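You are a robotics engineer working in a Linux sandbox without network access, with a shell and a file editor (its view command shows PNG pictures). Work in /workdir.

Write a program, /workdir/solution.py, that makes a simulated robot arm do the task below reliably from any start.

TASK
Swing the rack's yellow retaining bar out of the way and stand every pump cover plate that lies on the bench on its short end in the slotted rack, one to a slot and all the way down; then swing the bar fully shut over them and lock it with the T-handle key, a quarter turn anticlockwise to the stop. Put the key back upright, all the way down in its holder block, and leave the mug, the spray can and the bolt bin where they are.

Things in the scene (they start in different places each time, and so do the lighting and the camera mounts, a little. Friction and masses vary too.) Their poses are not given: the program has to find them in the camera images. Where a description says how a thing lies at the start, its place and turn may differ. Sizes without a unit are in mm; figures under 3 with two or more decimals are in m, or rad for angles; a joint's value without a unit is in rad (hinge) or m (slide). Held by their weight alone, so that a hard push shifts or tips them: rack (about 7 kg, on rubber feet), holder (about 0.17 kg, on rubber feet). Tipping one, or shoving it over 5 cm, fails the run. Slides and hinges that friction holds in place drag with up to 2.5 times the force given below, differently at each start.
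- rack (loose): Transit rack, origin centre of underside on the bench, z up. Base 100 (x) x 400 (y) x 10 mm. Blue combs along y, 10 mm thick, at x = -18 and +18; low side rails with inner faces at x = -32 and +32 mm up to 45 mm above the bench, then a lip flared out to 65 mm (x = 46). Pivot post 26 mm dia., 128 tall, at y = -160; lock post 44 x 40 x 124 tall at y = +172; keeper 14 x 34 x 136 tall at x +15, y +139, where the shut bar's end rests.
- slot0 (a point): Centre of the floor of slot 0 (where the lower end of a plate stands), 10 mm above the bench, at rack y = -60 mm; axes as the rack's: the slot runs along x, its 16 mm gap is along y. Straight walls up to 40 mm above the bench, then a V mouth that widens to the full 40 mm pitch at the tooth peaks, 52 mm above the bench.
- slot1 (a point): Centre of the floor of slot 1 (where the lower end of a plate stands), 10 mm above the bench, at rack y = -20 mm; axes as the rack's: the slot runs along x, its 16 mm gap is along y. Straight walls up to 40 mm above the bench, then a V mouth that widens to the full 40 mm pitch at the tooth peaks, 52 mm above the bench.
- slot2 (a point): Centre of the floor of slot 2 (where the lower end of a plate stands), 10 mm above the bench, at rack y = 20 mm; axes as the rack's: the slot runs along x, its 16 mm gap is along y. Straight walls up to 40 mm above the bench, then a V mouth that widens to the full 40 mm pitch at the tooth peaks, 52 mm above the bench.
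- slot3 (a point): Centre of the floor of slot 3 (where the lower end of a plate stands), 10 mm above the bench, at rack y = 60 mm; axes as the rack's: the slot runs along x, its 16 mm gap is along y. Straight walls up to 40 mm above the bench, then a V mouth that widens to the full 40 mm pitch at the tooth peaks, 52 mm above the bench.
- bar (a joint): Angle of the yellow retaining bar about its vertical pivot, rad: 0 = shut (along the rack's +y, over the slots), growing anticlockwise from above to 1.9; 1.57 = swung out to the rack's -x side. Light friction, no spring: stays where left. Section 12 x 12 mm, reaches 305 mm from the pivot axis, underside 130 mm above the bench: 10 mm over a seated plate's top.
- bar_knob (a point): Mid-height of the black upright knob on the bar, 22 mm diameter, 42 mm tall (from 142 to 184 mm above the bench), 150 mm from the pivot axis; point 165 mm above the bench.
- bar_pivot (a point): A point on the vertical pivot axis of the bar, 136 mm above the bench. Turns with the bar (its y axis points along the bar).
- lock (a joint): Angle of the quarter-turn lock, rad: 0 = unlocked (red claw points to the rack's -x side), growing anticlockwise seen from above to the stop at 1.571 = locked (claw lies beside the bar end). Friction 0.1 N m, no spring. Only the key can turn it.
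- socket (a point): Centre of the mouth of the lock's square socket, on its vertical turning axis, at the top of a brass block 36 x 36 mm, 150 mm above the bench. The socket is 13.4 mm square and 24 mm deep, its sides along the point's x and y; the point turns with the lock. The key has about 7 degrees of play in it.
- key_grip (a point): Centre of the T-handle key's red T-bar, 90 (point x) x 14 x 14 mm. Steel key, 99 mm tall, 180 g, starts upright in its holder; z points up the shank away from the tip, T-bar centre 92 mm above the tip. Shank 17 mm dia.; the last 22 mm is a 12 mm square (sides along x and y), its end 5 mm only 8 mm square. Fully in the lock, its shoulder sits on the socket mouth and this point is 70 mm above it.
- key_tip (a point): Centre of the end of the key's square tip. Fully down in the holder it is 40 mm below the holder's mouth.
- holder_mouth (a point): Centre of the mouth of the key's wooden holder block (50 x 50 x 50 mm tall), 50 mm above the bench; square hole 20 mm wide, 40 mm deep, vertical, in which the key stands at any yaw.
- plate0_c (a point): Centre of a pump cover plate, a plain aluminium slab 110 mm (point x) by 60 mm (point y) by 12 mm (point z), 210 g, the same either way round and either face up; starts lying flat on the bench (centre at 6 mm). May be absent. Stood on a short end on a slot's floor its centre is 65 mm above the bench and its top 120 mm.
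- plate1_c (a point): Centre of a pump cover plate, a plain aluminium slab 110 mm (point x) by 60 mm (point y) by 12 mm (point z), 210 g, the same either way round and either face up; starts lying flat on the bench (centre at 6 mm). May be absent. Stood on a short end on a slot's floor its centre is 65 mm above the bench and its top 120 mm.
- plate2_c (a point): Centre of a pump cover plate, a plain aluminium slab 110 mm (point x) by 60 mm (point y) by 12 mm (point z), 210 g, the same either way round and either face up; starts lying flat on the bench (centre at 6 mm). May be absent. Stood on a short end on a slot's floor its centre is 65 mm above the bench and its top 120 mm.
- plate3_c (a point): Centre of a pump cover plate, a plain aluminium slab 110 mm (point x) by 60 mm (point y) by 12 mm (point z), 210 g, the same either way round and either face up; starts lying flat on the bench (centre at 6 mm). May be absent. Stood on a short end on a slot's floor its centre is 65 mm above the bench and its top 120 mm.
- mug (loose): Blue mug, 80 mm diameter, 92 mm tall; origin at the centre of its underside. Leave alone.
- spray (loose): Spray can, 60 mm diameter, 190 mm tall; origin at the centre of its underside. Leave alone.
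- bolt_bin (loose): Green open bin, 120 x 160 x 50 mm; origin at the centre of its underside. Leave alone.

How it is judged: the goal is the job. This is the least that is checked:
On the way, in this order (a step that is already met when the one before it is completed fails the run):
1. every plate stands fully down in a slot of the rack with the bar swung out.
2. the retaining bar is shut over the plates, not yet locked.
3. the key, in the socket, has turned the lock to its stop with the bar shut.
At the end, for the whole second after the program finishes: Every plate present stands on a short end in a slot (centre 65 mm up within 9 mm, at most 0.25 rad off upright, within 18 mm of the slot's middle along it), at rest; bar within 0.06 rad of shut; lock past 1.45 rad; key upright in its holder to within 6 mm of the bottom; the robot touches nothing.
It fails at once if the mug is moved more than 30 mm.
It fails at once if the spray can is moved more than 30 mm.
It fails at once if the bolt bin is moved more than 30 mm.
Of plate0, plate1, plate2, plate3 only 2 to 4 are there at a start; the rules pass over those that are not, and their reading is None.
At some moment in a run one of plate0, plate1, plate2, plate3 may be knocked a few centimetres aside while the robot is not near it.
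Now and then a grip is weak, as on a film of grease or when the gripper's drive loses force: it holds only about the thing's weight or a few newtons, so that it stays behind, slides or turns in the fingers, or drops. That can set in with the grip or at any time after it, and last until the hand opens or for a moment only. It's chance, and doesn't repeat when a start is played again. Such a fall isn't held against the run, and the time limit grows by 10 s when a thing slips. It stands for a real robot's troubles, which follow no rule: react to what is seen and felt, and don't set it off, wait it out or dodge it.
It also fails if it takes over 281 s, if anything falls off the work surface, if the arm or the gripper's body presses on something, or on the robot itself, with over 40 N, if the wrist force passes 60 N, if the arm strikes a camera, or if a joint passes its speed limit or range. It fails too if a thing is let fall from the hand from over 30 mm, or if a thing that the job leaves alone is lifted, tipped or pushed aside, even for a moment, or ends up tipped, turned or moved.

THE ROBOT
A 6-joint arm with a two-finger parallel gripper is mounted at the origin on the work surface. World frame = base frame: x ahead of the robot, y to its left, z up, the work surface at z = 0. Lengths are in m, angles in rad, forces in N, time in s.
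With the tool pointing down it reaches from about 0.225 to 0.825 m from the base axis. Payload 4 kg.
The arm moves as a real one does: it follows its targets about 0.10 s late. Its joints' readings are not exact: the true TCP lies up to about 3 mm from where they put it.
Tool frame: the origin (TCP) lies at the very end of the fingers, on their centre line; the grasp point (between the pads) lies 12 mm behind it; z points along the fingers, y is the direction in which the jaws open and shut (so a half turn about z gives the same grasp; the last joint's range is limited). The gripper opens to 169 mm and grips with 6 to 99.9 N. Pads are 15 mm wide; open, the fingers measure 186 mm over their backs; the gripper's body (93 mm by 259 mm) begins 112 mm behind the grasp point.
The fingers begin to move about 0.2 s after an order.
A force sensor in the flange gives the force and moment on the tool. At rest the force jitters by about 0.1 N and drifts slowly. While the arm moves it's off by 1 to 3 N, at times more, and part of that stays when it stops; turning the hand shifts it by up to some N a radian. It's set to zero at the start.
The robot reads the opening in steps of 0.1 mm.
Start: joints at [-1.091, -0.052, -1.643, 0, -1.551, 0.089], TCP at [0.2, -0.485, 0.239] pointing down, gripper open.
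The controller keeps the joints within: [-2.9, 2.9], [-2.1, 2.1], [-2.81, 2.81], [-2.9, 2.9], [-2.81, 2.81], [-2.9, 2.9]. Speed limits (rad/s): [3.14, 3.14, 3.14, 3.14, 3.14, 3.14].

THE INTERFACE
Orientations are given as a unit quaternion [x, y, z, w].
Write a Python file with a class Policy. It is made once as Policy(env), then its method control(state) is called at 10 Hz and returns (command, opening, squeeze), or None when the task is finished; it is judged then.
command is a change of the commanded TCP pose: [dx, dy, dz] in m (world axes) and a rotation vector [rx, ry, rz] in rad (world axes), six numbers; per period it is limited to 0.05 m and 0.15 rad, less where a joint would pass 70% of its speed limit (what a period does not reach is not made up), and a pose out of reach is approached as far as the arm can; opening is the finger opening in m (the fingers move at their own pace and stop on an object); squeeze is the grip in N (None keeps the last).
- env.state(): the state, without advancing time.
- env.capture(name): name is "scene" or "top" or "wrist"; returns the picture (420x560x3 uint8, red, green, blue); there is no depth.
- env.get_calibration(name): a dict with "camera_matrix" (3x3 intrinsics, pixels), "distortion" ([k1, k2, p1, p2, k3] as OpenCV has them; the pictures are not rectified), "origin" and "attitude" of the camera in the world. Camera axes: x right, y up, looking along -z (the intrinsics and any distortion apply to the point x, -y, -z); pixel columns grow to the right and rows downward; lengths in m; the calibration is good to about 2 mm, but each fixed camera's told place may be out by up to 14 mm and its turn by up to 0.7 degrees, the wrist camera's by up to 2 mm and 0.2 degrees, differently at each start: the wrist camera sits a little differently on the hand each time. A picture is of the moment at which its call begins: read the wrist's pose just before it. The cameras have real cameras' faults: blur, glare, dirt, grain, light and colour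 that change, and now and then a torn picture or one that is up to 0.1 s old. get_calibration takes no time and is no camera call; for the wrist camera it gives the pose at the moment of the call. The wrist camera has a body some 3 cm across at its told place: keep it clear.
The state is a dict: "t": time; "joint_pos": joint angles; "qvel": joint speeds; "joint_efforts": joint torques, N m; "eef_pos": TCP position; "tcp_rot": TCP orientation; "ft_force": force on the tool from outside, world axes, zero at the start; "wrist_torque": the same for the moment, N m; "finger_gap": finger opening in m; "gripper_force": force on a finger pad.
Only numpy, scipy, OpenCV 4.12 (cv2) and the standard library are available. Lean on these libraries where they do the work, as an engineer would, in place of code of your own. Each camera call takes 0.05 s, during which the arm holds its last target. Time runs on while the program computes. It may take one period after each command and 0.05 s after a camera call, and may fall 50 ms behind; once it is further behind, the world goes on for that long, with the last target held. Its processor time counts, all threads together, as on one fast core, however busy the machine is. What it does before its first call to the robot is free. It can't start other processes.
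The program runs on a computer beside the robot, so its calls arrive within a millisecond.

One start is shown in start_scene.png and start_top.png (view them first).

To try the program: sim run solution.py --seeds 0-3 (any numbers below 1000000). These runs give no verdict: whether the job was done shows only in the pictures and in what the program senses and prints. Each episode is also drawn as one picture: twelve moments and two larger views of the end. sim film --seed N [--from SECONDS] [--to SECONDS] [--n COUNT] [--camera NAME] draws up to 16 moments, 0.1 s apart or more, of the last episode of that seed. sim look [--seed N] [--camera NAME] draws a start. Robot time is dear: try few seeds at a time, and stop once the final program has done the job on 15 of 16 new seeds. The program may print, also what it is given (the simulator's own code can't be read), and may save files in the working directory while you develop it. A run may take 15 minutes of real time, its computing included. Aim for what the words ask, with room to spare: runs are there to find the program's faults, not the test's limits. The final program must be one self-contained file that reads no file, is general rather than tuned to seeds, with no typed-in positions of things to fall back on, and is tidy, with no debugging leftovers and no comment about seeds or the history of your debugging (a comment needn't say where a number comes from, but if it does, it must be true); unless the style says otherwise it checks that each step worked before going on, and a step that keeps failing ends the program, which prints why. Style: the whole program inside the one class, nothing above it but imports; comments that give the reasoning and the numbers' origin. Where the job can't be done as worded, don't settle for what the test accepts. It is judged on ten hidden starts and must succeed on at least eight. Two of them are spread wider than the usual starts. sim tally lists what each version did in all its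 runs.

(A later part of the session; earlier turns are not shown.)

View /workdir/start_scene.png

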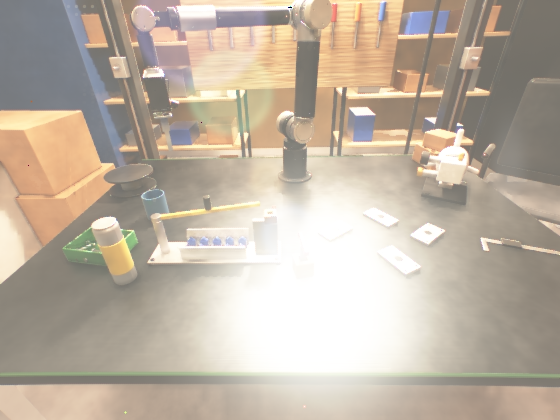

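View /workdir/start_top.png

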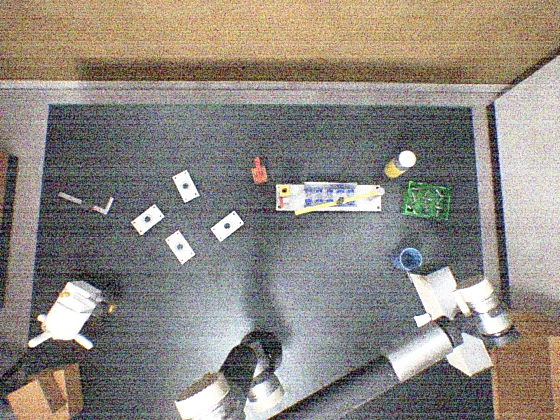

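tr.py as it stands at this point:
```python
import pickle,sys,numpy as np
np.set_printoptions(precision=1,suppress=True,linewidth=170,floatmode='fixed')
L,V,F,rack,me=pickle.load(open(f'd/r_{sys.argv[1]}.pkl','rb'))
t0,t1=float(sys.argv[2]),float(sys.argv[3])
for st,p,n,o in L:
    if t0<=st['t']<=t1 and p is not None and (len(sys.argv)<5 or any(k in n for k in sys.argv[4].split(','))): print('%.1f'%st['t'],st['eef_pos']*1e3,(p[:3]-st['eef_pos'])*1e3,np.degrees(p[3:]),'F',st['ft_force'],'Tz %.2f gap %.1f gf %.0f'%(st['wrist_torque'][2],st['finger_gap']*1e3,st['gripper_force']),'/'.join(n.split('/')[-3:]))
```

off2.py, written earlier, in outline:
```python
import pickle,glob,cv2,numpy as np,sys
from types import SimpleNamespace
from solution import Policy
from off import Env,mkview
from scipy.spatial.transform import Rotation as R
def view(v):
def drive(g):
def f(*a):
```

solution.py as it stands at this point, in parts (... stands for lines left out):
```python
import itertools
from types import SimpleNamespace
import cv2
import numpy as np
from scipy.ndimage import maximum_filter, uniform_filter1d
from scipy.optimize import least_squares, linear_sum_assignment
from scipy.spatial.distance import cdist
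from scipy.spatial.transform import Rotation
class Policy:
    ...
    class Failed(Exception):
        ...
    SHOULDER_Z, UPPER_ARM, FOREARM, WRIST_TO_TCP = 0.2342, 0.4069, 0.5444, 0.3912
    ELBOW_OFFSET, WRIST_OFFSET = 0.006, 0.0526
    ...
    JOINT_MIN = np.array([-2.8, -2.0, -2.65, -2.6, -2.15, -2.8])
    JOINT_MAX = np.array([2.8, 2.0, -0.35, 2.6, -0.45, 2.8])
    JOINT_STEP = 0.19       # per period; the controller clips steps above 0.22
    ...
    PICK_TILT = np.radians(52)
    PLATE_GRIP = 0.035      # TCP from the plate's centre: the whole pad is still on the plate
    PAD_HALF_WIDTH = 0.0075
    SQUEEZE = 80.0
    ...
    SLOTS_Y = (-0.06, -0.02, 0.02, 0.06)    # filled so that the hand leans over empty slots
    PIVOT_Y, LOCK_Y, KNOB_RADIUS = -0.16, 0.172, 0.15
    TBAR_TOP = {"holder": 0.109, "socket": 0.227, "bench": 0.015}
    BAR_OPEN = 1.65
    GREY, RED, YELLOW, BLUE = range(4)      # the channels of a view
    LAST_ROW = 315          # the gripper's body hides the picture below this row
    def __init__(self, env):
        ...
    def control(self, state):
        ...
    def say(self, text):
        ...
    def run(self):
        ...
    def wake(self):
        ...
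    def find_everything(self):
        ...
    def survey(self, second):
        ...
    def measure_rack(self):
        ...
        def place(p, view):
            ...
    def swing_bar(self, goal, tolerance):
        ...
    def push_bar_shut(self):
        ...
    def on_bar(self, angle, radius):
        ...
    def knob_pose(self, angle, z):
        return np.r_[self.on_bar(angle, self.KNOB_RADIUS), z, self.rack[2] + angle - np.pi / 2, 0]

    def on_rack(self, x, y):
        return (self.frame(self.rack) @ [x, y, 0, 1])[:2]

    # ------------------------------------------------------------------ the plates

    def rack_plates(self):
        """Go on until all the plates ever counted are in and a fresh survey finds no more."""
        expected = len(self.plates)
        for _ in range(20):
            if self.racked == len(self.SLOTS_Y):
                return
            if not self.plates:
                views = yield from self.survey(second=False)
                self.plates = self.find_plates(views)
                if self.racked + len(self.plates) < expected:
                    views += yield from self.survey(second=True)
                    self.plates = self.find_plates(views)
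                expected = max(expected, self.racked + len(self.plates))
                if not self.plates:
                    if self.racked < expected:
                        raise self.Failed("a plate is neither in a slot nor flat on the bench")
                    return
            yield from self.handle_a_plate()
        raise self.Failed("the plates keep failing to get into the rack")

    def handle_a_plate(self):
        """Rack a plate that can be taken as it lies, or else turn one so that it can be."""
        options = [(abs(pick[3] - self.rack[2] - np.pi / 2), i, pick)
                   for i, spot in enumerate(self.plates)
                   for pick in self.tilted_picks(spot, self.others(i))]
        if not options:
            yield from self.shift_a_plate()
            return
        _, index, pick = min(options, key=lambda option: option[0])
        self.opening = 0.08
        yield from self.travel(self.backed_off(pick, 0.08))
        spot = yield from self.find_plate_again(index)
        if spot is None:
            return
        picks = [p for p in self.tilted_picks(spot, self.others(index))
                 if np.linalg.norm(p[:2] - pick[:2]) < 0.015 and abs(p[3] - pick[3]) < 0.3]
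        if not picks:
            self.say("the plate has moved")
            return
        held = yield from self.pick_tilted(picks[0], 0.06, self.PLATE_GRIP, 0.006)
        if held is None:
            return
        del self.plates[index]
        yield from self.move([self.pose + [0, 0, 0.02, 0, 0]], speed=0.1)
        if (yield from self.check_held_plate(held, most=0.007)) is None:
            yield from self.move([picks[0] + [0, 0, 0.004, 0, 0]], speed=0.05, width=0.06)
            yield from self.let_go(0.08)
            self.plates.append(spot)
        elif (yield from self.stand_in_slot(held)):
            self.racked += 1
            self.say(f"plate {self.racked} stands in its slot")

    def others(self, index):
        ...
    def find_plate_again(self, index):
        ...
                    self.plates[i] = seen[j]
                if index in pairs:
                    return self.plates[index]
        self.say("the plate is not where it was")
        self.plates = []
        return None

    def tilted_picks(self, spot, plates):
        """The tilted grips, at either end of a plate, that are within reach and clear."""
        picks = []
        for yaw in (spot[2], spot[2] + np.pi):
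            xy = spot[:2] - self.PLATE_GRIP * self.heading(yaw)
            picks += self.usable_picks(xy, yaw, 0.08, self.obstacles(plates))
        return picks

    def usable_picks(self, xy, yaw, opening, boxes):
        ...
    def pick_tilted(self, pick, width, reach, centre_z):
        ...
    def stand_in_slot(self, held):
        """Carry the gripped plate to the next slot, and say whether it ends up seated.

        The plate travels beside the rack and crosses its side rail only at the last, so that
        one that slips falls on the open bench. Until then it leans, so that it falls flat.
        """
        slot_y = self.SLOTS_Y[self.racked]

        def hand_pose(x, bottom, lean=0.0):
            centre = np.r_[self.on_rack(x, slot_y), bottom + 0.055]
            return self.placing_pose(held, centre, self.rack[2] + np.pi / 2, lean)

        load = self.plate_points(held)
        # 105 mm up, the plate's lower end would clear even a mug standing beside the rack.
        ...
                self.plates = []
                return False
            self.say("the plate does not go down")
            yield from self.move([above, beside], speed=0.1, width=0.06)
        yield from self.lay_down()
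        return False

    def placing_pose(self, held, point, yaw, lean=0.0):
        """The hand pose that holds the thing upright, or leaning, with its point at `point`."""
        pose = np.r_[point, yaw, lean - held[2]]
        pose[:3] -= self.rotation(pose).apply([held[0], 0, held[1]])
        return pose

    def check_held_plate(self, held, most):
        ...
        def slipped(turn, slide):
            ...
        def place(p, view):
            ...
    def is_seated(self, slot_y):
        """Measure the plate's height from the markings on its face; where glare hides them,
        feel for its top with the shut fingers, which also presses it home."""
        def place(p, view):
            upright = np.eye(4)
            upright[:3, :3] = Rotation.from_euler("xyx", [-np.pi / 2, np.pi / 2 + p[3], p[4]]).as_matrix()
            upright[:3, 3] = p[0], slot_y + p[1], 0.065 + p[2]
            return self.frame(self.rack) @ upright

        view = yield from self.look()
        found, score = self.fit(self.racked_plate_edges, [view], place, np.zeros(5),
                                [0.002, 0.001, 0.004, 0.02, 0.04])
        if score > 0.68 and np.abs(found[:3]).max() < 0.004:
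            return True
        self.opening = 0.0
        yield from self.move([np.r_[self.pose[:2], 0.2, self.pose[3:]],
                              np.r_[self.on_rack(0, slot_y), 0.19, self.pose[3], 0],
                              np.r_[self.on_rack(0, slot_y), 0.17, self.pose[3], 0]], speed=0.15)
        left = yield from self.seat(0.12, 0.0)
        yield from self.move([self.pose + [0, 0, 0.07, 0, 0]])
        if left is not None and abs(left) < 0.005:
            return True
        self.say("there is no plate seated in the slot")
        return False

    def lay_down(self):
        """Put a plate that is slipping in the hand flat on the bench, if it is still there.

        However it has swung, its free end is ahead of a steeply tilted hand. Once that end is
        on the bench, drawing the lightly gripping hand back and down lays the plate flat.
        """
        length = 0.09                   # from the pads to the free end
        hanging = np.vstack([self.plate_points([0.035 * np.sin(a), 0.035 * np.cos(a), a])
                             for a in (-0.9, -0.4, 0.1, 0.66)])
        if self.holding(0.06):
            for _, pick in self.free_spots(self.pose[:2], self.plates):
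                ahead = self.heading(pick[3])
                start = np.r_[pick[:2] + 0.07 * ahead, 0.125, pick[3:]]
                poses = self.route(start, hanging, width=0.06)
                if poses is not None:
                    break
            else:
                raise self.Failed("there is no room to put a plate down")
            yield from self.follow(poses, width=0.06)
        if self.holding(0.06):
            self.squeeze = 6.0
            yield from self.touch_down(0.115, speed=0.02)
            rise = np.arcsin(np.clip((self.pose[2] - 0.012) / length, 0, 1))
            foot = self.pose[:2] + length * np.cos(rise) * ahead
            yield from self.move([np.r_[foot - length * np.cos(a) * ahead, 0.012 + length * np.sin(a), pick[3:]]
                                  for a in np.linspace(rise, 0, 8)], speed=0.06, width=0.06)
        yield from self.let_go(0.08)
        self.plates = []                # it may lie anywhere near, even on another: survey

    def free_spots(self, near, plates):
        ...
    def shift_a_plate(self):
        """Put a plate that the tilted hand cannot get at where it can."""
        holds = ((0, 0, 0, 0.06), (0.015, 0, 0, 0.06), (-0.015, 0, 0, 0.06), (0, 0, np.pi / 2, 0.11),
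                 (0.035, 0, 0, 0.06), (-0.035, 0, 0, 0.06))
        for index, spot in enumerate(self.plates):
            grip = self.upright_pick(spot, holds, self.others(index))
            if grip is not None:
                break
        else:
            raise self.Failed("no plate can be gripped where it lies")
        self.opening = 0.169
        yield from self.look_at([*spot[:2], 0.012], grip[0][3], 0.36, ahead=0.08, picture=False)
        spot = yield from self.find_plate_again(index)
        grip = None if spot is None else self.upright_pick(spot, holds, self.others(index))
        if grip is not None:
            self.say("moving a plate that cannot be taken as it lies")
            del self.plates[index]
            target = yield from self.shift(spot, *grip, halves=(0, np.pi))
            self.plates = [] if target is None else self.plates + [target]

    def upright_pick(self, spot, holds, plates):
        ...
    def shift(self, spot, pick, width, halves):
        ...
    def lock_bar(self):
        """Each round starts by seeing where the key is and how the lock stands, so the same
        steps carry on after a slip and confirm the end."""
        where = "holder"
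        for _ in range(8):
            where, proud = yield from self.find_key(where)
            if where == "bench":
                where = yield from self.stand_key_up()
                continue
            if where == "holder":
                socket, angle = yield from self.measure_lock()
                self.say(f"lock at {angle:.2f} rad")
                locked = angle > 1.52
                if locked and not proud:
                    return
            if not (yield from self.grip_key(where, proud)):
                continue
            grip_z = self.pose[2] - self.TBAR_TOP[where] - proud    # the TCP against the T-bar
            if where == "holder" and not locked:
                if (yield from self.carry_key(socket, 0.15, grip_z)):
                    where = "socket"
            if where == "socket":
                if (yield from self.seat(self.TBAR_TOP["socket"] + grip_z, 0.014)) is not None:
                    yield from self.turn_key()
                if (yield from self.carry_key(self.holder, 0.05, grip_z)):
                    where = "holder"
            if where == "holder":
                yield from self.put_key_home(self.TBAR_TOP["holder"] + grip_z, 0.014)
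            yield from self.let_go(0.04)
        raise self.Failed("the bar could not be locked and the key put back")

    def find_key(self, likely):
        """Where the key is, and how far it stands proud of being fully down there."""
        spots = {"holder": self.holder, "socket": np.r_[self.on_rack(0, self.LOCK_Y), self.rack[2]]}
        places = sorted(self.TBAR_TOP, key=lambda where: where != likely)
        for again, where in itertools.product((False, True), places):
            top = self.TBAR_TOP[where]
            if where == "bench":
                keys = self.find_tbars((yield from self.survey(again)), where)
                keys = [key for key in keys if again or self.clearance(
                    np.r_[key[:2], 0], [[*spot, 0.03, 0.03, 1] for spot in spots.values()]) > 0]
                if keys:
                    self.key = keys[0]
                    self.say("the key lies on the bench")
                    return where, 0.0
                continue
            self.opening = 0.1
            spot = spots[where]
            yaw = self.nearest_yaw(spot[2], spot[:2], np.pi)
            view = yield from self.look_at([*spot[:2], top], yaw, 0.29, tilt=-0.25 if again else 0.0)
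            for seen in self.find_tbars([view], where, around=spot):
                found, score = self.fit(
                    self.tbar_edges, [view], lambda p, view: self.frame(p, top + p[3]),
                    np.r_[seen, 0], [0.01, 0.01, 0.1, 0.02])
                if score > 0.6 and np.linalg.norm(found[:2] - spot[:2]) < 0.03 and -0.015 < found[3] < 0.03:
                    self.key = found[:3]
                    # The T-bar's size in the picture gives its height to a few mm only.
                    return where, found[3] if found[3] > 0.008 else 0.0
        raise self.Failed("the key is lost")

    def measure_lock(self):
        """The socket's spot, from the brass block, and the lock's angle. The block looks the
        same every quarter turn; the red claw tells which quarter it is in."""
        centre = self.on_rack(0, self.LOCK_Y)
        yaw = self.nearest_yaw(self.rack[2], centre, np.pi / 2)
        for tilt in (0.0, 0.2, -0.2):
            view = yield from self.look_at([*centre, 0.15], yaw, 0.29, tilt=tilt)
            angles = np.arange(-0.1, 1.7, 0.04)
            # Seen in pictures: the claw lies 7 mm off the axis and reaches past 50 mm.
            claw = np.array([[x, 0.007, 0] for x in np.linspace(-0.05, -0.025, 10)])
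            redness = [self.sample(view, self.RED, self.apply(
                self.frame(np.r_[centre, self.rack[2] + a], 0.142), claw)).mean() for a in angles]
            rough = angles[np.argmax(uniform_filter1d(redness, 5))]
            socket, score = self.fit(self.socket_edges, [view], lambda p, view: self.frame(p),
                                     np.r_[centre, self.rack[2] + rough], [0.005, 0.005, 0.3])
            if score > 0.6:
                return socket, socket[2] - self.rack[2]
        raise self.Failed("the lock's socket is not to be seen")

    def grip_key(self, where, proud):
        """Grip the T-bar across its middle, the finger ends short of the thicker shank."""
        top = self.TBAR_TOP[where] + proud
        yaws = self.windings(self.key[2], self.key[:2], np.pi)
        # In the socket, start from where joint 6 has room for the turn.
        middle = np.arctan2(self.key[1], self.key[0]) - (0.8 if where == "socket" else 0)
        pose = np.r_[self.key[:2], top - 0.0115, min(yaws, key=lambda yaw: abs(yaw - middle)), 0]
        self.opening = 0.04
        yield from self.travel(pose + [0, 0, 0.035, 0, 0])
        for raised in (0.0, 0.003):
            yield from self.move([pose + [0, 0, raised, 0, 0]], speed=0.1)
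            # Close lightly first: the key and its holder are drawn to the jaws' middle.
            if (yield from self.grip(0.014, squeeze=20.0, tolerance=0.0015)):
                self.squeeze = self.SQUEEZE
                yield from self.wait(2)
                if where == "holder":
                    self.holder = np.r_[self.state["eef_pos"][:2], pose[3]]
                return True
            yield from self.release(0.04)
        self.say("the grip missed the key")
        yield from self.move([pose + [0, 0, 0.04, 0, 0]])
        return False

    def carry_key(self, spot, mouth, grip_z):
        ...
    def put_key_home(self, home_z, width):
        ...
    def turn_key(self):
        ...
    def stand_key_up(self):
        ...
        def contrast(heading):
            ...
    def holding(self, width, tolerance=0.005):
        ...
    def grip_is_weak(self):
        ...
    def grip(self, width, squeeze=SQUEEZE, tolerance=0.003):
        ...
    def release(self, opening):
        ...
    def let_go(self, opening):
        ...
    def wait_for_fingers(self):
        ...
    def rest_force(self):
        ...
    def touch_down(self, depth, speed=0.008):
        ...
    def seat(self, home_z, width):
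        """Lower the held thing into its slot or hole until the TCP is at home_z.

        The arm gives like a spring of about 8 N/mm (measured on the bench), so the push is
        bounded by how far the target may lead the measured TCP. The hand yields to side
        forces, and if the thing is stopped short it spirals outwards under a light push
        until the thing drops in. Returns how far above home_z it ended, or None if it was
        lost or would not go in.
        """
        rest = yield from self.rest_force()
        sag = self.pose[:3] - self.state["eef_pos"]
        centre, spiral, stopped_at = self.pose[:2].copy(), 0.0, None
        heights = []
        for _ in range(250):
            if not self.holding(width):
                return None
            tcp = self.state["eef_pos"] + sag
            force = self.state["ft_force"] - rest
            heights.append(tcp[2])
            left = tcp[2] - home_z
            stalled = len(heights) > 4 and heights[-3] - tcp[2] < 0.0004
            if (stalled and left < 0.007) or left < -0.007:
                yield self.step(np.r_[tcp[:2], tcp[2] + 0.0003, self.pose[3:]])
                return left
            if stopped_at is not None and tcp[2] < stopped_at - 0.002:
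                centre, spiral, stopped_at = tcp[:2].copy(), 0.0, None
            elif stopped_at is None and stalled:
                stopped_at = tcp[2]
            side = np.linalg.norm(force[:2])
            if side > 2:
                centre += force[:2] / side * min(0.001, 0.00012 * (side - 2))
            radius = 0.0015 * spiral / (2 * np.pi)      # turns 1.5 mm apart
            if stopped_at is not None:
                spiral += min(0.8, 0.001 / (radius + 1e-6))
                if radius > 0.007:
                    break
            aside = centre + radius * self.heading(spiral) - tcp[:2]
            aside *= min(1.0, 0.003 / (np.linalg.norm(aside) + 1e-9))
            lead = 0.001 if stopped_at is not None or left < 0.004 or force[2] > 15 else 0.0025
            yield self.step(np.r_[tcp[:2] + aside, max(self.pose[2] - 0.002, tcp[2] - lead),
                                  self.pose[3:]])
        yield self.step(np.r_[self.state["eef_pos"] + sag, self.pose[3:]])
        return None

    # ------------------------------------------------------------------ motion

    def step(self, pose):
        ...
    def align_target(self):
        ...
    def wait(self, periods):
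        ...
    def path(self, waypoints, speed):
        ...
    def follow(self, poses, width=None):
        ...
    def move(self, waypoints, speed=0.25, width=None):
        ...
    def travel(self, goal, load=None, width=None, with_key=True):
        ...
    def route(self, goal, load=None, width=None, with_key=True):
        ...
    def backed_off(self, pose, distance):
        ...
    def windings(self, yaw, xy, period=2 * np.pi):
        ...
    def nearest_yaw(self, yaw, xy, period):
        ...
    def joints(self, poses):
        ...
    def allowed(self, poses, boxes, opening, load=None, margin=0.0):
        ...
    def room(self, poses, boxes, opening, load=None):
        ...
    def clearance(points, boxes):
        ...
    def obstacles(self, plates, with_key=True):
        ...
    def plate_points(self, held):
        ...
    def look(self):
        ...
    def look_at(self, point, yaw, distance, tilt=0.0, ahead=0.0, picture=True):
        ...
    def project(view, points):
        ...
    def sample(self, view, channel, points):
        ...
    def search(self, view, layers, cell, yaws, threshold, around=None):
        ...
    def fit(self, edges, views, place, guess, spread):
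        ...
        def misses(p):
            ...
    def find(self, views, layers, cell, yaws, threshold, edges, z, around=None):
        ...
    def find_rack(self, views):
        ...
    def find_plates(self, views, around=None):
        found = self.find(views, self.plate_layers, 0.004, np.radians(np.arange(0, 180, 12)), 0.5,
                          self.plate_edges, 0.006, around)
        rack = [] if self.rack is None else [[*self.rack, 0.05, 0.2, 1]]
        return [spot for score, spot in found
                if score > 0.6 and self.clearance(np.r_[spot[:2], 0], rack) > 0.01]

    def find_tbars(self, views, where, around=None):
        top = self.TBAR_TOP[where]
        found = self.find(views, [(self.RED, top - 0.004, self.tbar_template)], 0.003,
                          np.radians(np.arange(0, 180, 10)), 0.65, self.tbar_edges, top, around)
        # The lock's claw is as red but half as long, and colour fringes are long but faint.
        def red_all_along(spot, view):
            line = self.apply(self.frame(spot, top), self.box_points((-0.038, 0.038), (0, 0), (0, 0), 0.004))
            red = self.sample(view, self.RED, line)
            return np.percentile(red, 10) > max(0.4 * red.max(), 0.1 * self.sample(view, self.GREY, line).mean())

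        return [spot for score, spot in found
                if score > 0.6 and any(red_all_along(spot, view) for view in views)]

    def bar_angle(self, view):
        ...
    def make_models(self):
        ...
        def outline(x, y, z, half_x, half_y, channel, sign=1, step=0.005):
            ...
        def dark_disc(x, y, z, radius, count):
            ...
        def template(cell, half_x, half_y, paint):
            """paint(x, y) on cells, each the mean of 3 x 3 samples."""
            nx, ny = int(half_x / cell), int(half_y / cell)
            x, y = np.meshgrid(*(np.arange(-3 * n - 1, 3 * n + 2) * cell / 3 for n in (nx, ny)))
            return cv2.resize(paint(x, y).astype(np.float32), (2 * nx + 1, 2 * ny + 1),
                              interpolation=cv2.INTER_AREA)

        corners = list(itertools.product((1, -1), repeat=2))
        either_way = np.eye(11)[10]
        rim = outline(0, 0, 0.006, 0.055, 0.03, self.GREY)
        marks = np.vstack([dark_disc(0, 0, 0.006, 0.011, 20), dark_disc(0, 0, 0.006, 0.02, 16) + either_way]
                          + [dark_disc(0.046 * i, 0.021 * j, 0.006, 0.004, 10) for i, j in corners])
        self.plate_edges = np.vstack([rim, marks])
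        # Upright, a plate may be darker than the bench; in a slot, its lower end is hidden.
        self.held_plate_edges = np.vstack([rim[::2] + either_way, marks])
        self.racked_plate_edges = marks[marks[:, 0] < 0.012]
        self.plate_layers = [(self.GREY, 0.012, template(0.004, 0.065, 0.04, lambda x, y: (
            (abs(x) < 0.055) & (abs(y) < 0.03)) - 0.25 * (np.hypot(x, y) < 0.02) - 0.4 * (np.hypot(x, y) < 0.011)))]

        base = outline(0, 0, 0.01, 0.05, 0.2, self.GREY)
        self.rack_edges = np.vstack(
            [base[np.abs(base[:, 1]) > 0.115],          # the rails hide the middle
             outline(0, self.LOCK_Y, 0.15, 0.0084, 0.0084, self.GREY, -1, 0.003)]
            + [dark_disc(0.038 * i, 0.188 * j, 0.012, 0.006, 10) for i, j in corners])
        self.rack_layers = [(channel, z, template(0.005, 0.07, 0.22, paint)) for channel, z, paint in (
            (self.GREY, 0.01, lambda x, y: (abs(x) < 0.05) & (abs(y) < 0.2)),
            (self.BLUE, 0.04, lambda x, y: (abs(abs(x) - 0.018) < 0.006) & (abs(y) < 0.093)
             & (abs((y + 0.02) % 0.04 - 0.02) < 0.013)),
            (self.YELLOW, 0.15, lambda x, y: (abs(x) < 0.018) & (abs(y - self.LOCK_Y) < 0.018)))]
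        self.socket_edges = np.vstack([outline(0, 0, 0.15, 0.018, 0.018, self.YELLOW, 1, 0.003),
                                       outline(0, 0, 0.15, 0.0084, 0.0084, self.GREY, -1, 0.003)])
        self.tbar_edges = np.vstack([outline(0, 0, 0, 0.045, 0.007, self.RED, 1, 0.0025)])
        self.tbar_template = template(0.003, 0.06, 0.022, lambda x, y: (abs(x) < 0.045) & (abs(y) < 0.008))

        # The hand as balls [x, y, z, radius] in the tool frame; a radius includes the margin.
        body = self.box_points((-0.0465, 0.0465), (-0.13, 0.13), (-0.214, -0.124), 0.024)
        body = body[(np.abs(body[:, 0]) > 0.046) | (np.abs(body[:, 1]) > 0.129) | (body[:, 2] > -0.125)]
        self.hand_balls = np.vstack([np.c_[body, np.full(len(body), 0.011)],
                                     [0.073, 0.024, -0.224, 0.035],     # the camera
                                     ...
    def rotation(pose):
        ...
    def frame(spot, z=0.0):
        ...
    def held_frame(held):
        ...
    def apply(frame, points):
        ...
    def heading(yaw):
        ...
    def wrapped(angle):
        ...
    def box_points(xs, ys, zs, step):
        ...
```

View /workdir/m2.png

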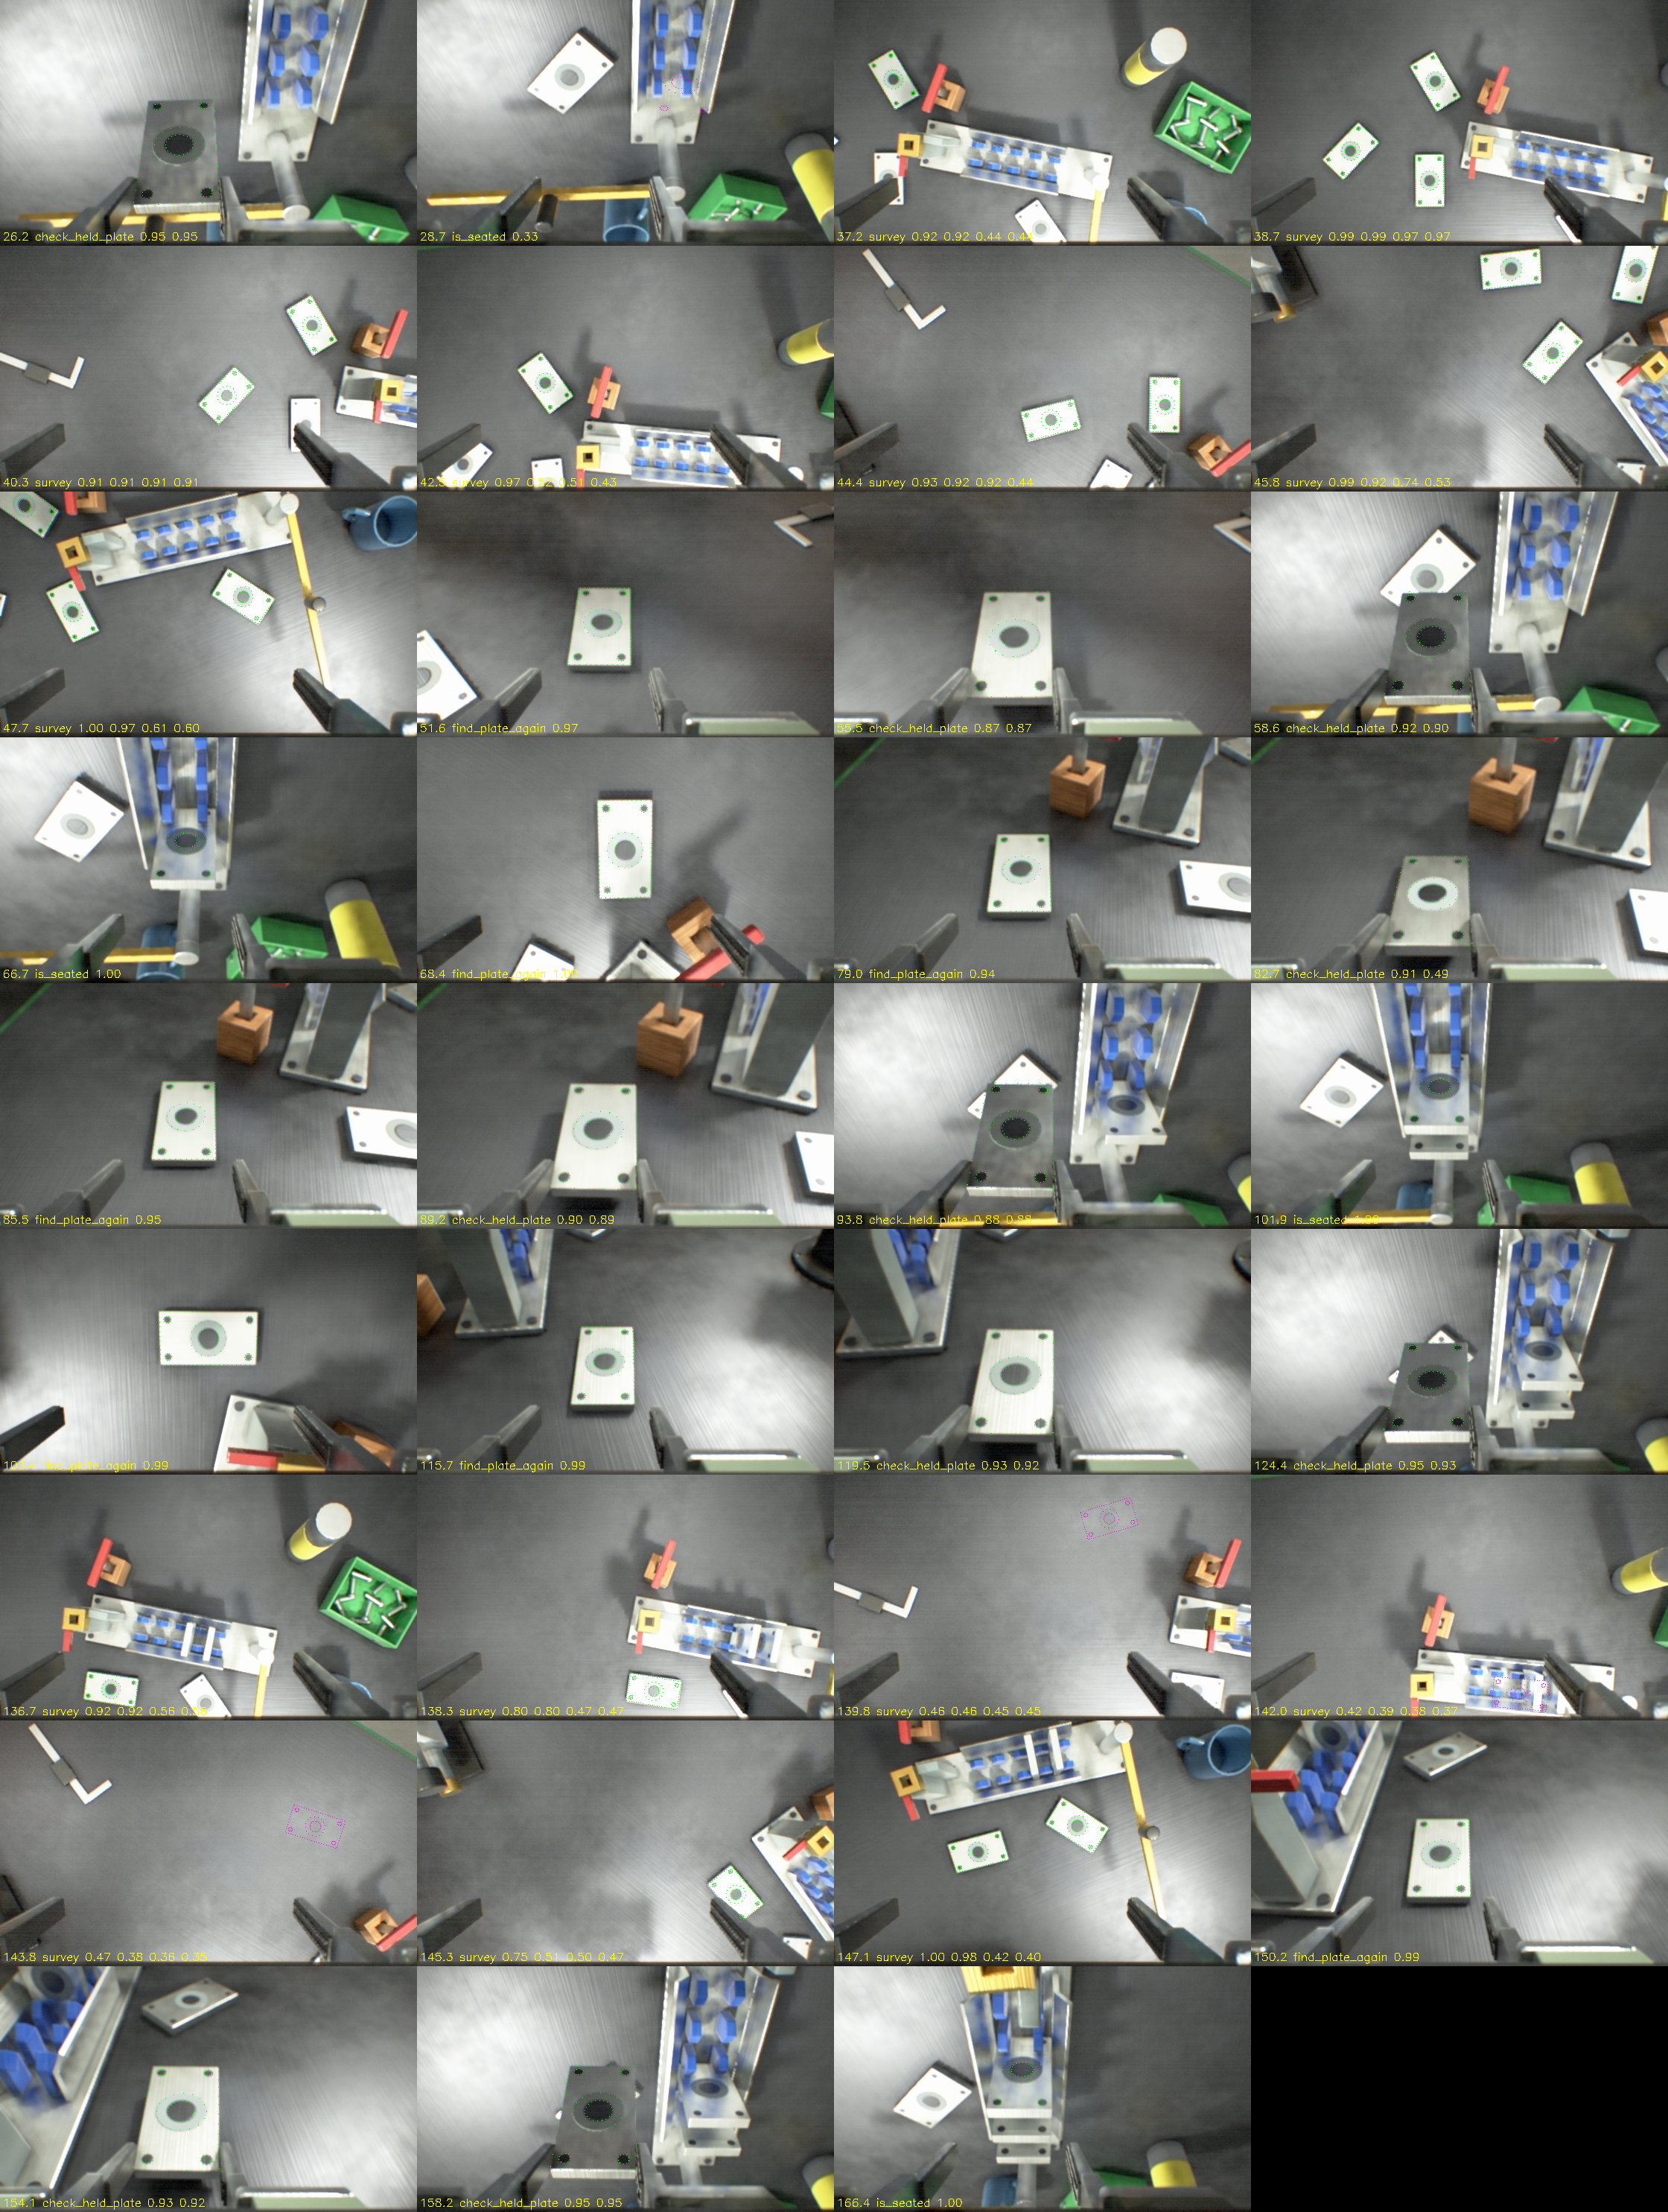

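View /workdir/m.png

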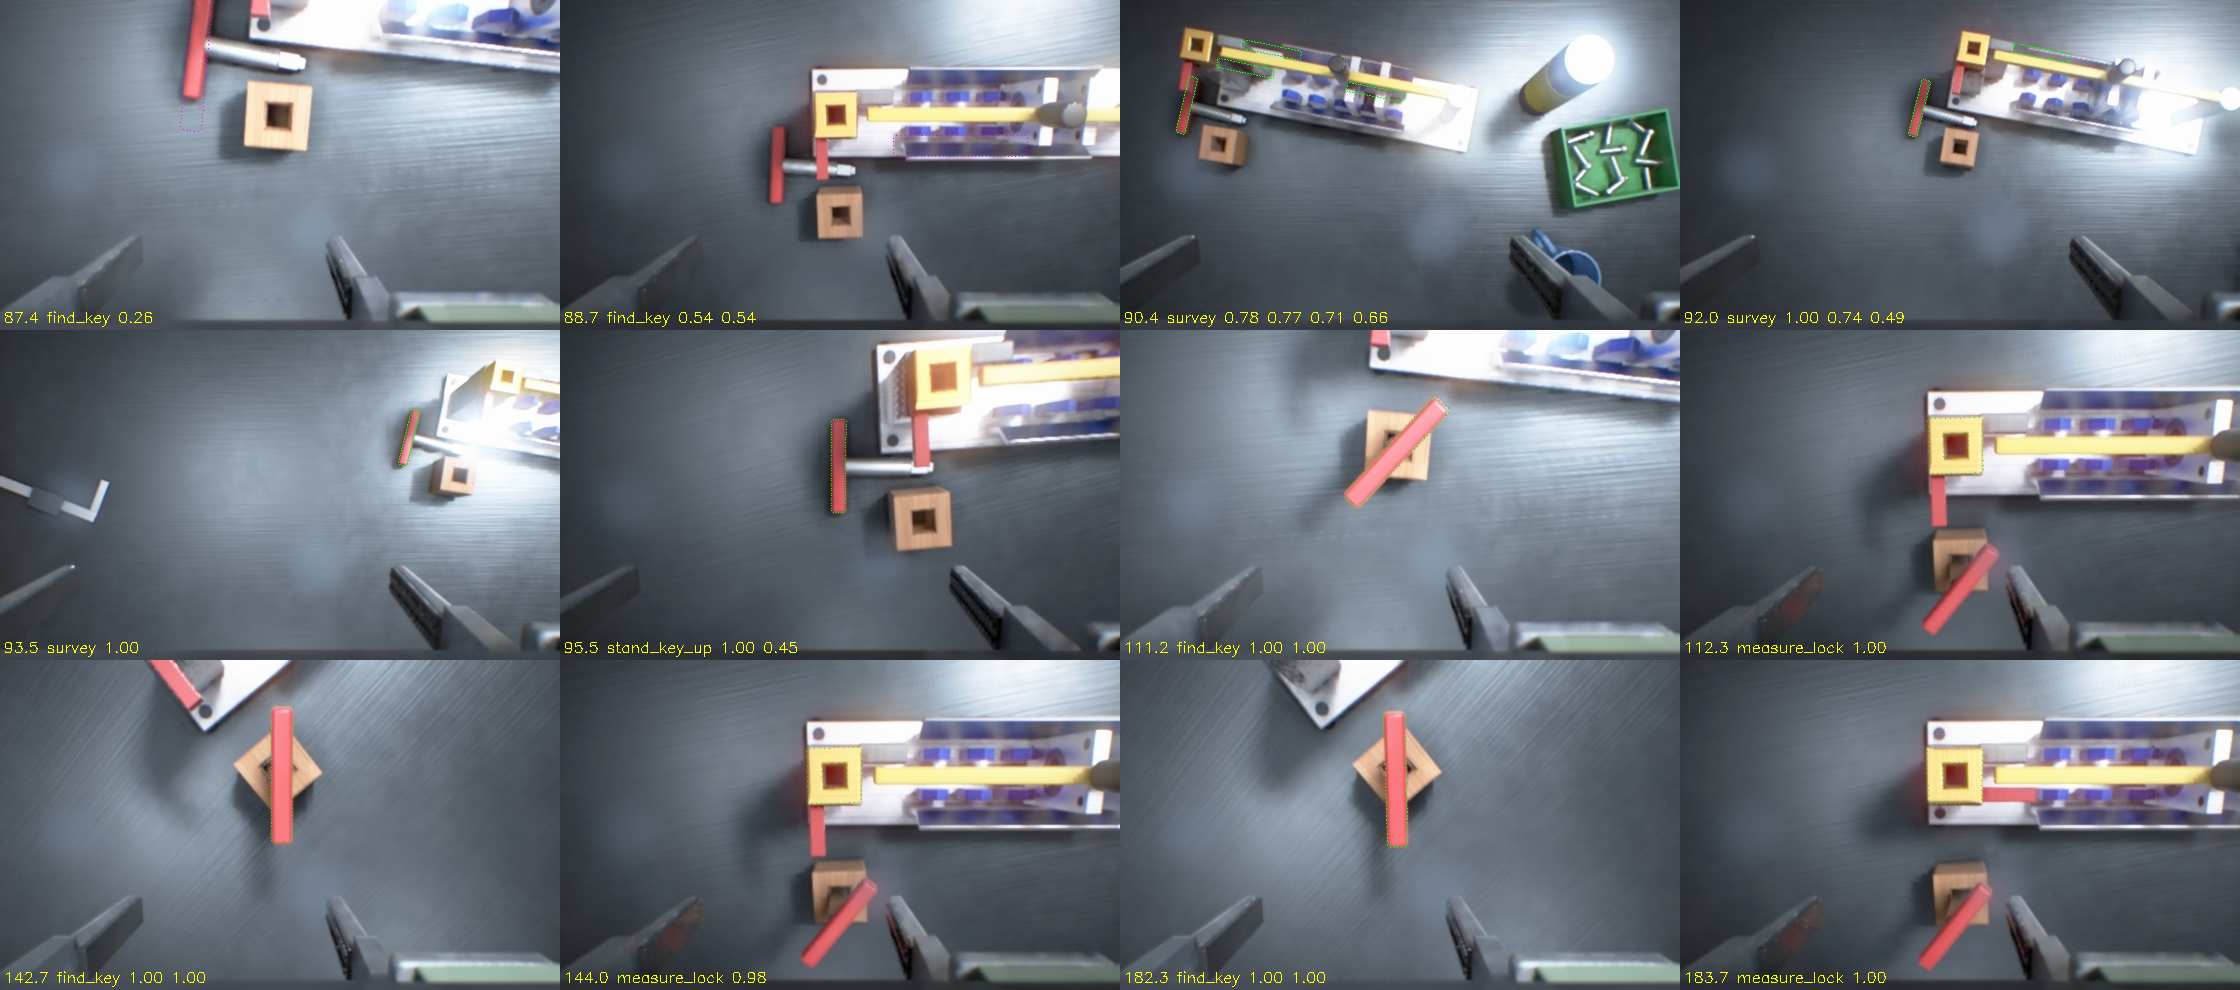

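```bash
cd /workdir; python3 tr.py 361216 50.3 51 | cut -c1-150; python3 - <<'E'
exec(open('ed.py').read())
between("    def rack_plates","    def handle_a_plate",'''    def rack_plates(self):
        """Go on until all the plates ever counted are in and a fresh survey finds no more."""
        expected = len(self.plates)
        for _ in range(24):
            if self.racked == len(self.SLOTS_Y):
                return
            if not self.plates:
                views = yield from self.survey(second=False)
                self.plates = self.find_plates(views)
                if self.racked + len(self.plates) < expected:
                    views += yield from self.survey(second=True)
                    self.plates = self.find_plates(views)
                expected = max(expected, self.racked + len(self.plates))
            if self.plates:
                yield from self.handle_a_plate()
            elif self.racked == expected:
                return
            else:
                propped = self.find_propped_plate(views)
                if propped is None:
                    raise self.Failed("a plate is neither in a slot nor lying on the bench")
                yield from self.drag(*propped)
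        raise self.Failed("the plates keep failing to get into the rack")

''')
rep('''            yield from self.let_go(0.08)
            self.plates.append(spot)''','''            yield from self.let_go(0.08)
            self.plates.append(spot)''')
rep('''    def tilted_picks(''','''    def find_loose_plate(self, near):
        """Look for a plate that has left the hand. If it is not near, all is surveyed anew."""
        self.opening = 0.169
        view = yield from self.look_at([*near, 0], np.arctan2(near[1], near[0]), 0.55, ahead=0.1)
        new = [spot for spot in self.find_plates([view])
               if all(np.linalg.norm(spot[:2] - known[:2]) > 0.03 for known in self.plates)]
        self.plates = self.plates + new if len(new) == 1 else []
        return len(new) == 1

    def tilted_picks(''')
between("        def hand_pose(x, bottom","    def placing_pose",'''        def hand_pose(x, bottom, y=slot_y, lean=0.0):
            centre = np.r_[self.on_rack(x, y), bottom + 0.055]
            return self.placing_pose(held, centre, self.rack[2] + np.pi / 2, lean)

        # The stop for the last check is well away from the open bar, under which a fallen plate
        # is hard to get at. 105 mm up, the plate would clear even a mug beside the rack.
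        load = self.plate_points(held)
        for side, height in ((-0.115, 0.105), (-0.07, 0.105), (0.0, 0.15)):
            beside = hand_pose(side, height, y=self.SLOTS_Y[-1], lean=0.2)
            if self.route(beside, load, width=0.06) is not None:
                break
        yield from self.travel(beside, load, width=0.06)
        seen = yield from self.check_held_plate(held, most=0.014)
        if seen is None:
            yield from self.lay_down()
            return False
        held, askew = seen
        # The jaw axis is the rack's x: put the plate's lower end midway between the rails.
        way_in = [hand_pose(side / 2, height), hand_pose(-askew, 0.085)]
        yield from self.move(way_in, speed=0.2, width=0.06)
        yield from self.move([hand_pose(-askew, 0.056)], speed=0.08, width=0.06)
        left = yield from self.seat(hand_pose(0, 0.01)[2], 0.06)
        if left is None and self.holding(0.06):
            self.say("the plate does not go down")
            yield from self.move([*way_in[::-1], beside], speed=0.1, width=0.06)
            yield from self.lay_down()
            return False
        yield from self.release(0.08)
        back = self.backed_off(self.pose, 0.04)
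        yield from self.move([back, np.r_[back[:2], max(back[2], 0.18), back[3:]]], speed=0.15)
        if left is None:
            self.say("the plate has slipped out of the hand at the rack")
            if (yield from self.find_loose_plate(self.on_rack(side, slot_y))):
                return False
        if (yield from self.is_seated(slot_y)):
            return True
        self.plates = []
        return False

''')
rep('''        yield from self.move([np.r_[self.pose[:2], 0.2, self.pose[3:]],
                              np.r_[self.on_rack(0, slot_y), 0.19, self.pose[3], 0],
                              np.r_[self.on_rack(0, slot_y), 0.17, self.pose[3], 0]], speed=0.15)
''','''        above = np.r_[self.on_rack(0, slot_y), 0.19, self.rack[2] + np.pi / 2, 0]
        yield from self.travel(above)
        yield from self.move([above - [0, 0, 0.02, 0, 0]], speed=0.1)
''')
rep('''        yield from self.let_go(0.08)
        self.plates = []                # it may lie anywhere near, even on another: survey
''','''        near = self.pose[:2]
        yield from self.let_go(0.08)
        yield from self.find_loose_plate(near)
''')
rep('''            raise self.Failed("no plate can be gripped where it lies")
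''','''            yield from self.drag(self.plates.pop(), 0.012)
            return
''')
rep('''            self.plates = [] if target is None else self.plates + [target]
''','''            if target is None:
                yield from self.find_loose_plate(self.pose[:2])
            else:
                self.plates.append(target)

    def drag(self, spot, top):
        """Press the shut fingers on the middle of a plate that cannot be gripped where it lies,
        `top` above the bench, and slide it towards the most room."""
        self.say("dragging a plate into the open")
        boxes = self.obstacles(self.plates)
        face = self.apply(self.frame(spot), self.box_points((-0.055, 0.055), (-0.03, 0.03), (0, 0), 0.02))
        ways = [np.linspace([0, 0], 0.1 * self.heading(a), 6) for a in np.radians(np.arange(0, 360, 20))]
        ways.sort(key=lambda way: -sum(self.clearance(face + [*xy, 0], boxes).min() for xy in way))
        bearing = np.arctan2(spot[1], spot[0])
        for way, tilt, turn in itertools.product(ways[:4], (0, 0.4, -0.4, 0.7, -0.7), np.arange(-1.5, 1.6, 0.25)):
            poses = np.array([[*(spot[:2] + xy), top + 0.002, bearing + turn, tilt] for xy in way])
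            above = poses[0] + [0, 0, 0.02, 0, 0]
            if self.allowed(poses, boxes, 0.0) and self.route(above, width=0.0) is not None:
                break
        else:
            raise self.Failed("a plate can be neither gripped nor dragged where it lies")
        yield from self.release(0.0)
        yield from self.travel(above)
        if (yield from self.touch_down(0.035, speed=0.012)) is not None:
            for pose in self.path([poses[-1]], speed=0.05):
                yield self.step(np.r_[pose[:2], self.state["eef_pos"][2] - 0.0015, pose[3:]])
        yield from self.move([self.pose + [0, 0, 0.04, 0, 0]])
        yield from self.find_loose_plate(self.pose[:2])
''')
rep('''    def find_tbars(''','''    def find_propped_plate(self, views):
        """(spot, height of its middle) of a fallen plate with an end up on something, or None."""
        def place(p, view):
            frame = self.frame(p, p[3])
            frame[:3, :3] = Rotation.from_euler("ZYX", p[[2, 4, 5]]).as_matrix()
            return frame

        best, best_score = None, 0.7
        for view in views:
            for rough in self.search(view, self.plate_layers, 0.004, np.radians(np.arange(0, 180, 12)), 0.45):
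                for pitch in (-0.2, 0.2):
                    found, score = self.fit(self.plate_edges, [view], place, [*rough, 0.014, pitch, 0],
                                            [0.01, 0.01, 0.2, 0.005, 0.2, 0.2])
                    if score > best_score and found[3] < 0.04:
                        best, best_score = (found[:3], found[3] + 0.006), score
        return best

    def find_tbars(''')
# key: holder measurement and straightening
rep('''        where = "holder"
        for _ in range(8):''','''        where, straightened = "holder", False
        for _ in range(10):''')
rep('''            if where == "holder":
                socket, angle''','''            if where == "holder":
                # The hole is loose enough for the key to lean, which would put its tip astray.
                straightened = not straightened and np.linalg.norm(self.key[:2] - self.holder[:2]) > 0.0035
                if straightened:
                    yield from self.straighten_key(proud)
                    continue
                socket, angle''')
rep('''            if not (yield from self.grip_key(where, proud)):
                continue
''','''            if not (yield from self.grip_key(where, proud, self.SQUEEZE)):
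                continue
''')
rep('''            for seen in self.find_tbars([view], where, around=spot):
''','''            if where == "holder":
                self.measure_holder(view)
            for seen in self.find_tbars([view], where, around=spot):
''')
rep('''    def measure_lock(self):''','''    def measure_holder(self, view):
        """The holder is light and may have been nudged, so its place is renewed when seen."""
        for score, spot in self.find([view], self.holder_layers, 0.003, np.radians(np.arange(0, 90, 10)),
                                     0.5, self.holder_edges, 0.05, around=self.holder):
            if score > 0.55 and np.linalg.norm(spot[:2] - self.holder[:2]) < 0.05:
                self.holder = spot
                return

    def straighten_key(self, proud):
        """Lead the T-bar over the hole in a light grip; let go, the key settles on its flat tip."""
        self.say("the key leans in its holder")
        if (yield from self.grip_key("holder", proud, 6.0)):
            yield from self.move([np.r_[self.holder[:2], self.pose[2:]]], speed=0.02)
            yield from self.wait(3)
            yield from self.let_go(0.04)

    def measure_lock(self):''')
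rep("def grip_key(self, where, proud):","def grip_key(self, where, proud, squeeze):")
rep('''            if (yield from self.grip(0.014, squeeze=20.0, tolerance=0.0015)):
                self.squeeze = self.SQUEEZE
                yield from self.wait(2)
                if where == "holder":
                    self.holder = np.r_[self.state["eef_pos"][:2], pose[3]]
''','''            if (yield from self.grip(0.0145, squeeze=min(squeeze, 20.0), tolerance=0.0015)):
                self.squeeze = squeeze
                yield from self.wait(2)
''')
rep('''        self.tbar_edges = np.vstack([outline(0, 0, 0, 0.045, 0.007, self.RED, 1, 0.0025)])
''','''        self.holder_edges = outline(0, 0, 0, 0.025, 0.025, self.YELLOW, 1, 0.003)
        self.holder_layers = [(self.YELLOW, 0.05, template(0.003, 0.036, 0.036, lambda x, y: (
            np.maximum(abs(x), abs(y)) < 0.025) & (np.maximum(abs(x), abs(y)) > 0.01)))]
        self.tbar_edges = outline(0, 0, 0, 0.045, 0.007, self.RED, 1, 0.0025)
''')
between("            side = np.linalg.norm(force[:2])","            yield self.step(np.r_[tcp[:2] + aside",'''            radius = 0.0
            if stopped_at is None:
                side = np.linalg.norm(force[:2])
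                if side > 2:
                    centre += force[:2] / side * min(0.001, 0.00015 * (side - 2))
                lead = 0.001 if left < 0.004 or force[2] > 15 else 0.0025
            else:
                # Sideways the arm is much softer, and friction takes up the first 1.5 mm.
                radius = 0.0015 * (1 + spiral / (2 * np.pi))
                spiral += min(0.7, 0.0014 / radius)
                lead = 0.0007
                if radius > 0.0105:
                    break
            aside = centre + radius * self.heading(spiral) - tcp[:2]
            aside *= min(1.0, 0.007 / (np.linalg.norm(aside) + 1e-9))
''')
rep("        for _ in range(250):","        for _ in range(350):")
save()
E
cat > off3.py <<'E'
from off2 import *
for fn in sorted(glob.glob('d/r_*')):
    L,V,F,rack,me=pickle.load(open(fn,'rb'));P.rack=rack
    for i,v in enumerate(V):
        if 'find_key' in v['who'] and 'survey' not in v['who']:
            k=[f[3] for f in F if f[0]==i and len(f[3])==4]
            if not k: continue
            w=view(v); r=P.find([w], P.holder_layers, 0.003, np.radians(np.arange(0, 90, 10)),0.5, P.holder_edges, 0.05, around=k[0])
            print(fn,round(v['t']),[(round(float(s),2),((k[0][:2]-x[:2])*1e3).round(1)) for s,x in r[:2]],k[0][3].round(4))
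E
python3 off3.py
```

```text
50.4 [588.1 301.5   1.2] [-0.7  0.2  0.8] [38.0 -0.0] F [-1.0  0.6  5.9] Tz -0.04 gap 64.5 gf 3 grip/wait_for_fingers/wait
50.5 [588.3 301.5   1.2] [-1.0  0.2  0.8] [38.0 -0.0] F [-0.3  0.7  5.7] Tz -0.03 gap 59.2 gf 82 grip/wait_for_fingers/wait
50.5 [588.1 301.8   1.2] [-0.8 -0.1  3.8] [38.0 -0.0] F [-3.4  3.8  6.0] Tz -0.05 gap 59.4 gf 49 shift/move/follow
50.6 [587.6 302.1   1.2] [-0.2 -0.4  9.6] [38.0 -0.0] F [-1.5  2.8  4.5] Tz -0.04 gap 59.9 gf 6 shift/move/follow
50.8 [585.4 301.0   2.0] [ 2.0  0.7 17.5] [38.0 -0.0] F [-2.2  2.5 -2.1] Tz -0.05 gap 59.9 gf 5 shift/move/follow
50.9 [584.6 300.5   7.9] [ 2.8  1.3 20.4] [38.0 -0.0] F [-2.7  2.3 -2.0] Tz -0.05 gap 59.9 gf 6 shift/move/follow
51.0 [585.7 301.3  18.1] [ 1.6  0.4 16.0] [38.0 -0.0] F [-2.8  2.1 -0.7] Tz -0.04 gap 31.0 gf 0 shift/move/follow
d/r_341632.pkl 101 [(0.88, array([-0.1,  0.4]))] -0.0007
d/r_341632.pkl 127 [(0.86, array([-0.6,  0. ]))] -0.0023
d/r_355739.pkl 88 [(0.84, array([-0.3,  0.5]))] -0.0008
d/r_355739.pkl 114 [(0.83, array([0.2, 0.1]))] -0.0011
d/r_357595.pkl 79 [(0.83, array([ 0.6, -0.1])), (0.28, array([-52.7,  57.4]))] 0.0048
d/r_357595.pkl 111 [(0.72, array([-4.6,  1.6])), (0.3, array([-58.7,  59.9]))] 0.0032
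d/r_357595.pkl 143 [(0.73, array([-6. ,  2.2]))] -0.0001
d/r_357595.pkl 182 [(0.77, array([-5.4,  6.8]))] -0.0035
d/r_360074.pkl 153 [(0.88, array([-0. ,  0.3]))] -0.0034
d/r_360074.pkl 178 [(0.88, array([ 0.4, -0.4]))] -0.0035
d/r_361216.pkl 133 [(0.88, array([-0.7,  0.6]))] -0.0019
d/r_361216.pkl 180 [(0.88, array([-0.5, -0.6]))] -0.0015
d/r_361216.pkl 206 [(0.88, array([ 0.1, -0.1]))] -0.0028
d/r_368655.pkl 154 [(0.77, array([-0.2, -0.1])), (0.3, array([153.5, -41.3]))] -0.0031
d/r_368655.pkl 179 [(0.77, array([-1.7, -5.2])), (0.2, array([152.8, -46.2]))] -0.0026
d/r_369032.pkl 125 [(0.88, array([-0.2,  0. ]))] 0.0
d/r_369032.pkl 149 [(0.88, array([ 1.1, -0.5]))] -0.0004
d/r_379368.pkl 138 [(0.84, array([-0.1,  0. ]))] -0.0001
d/r_379368.pkl 163 [(0.8, array([ 0.4, -0.2]))] 0.0006
```

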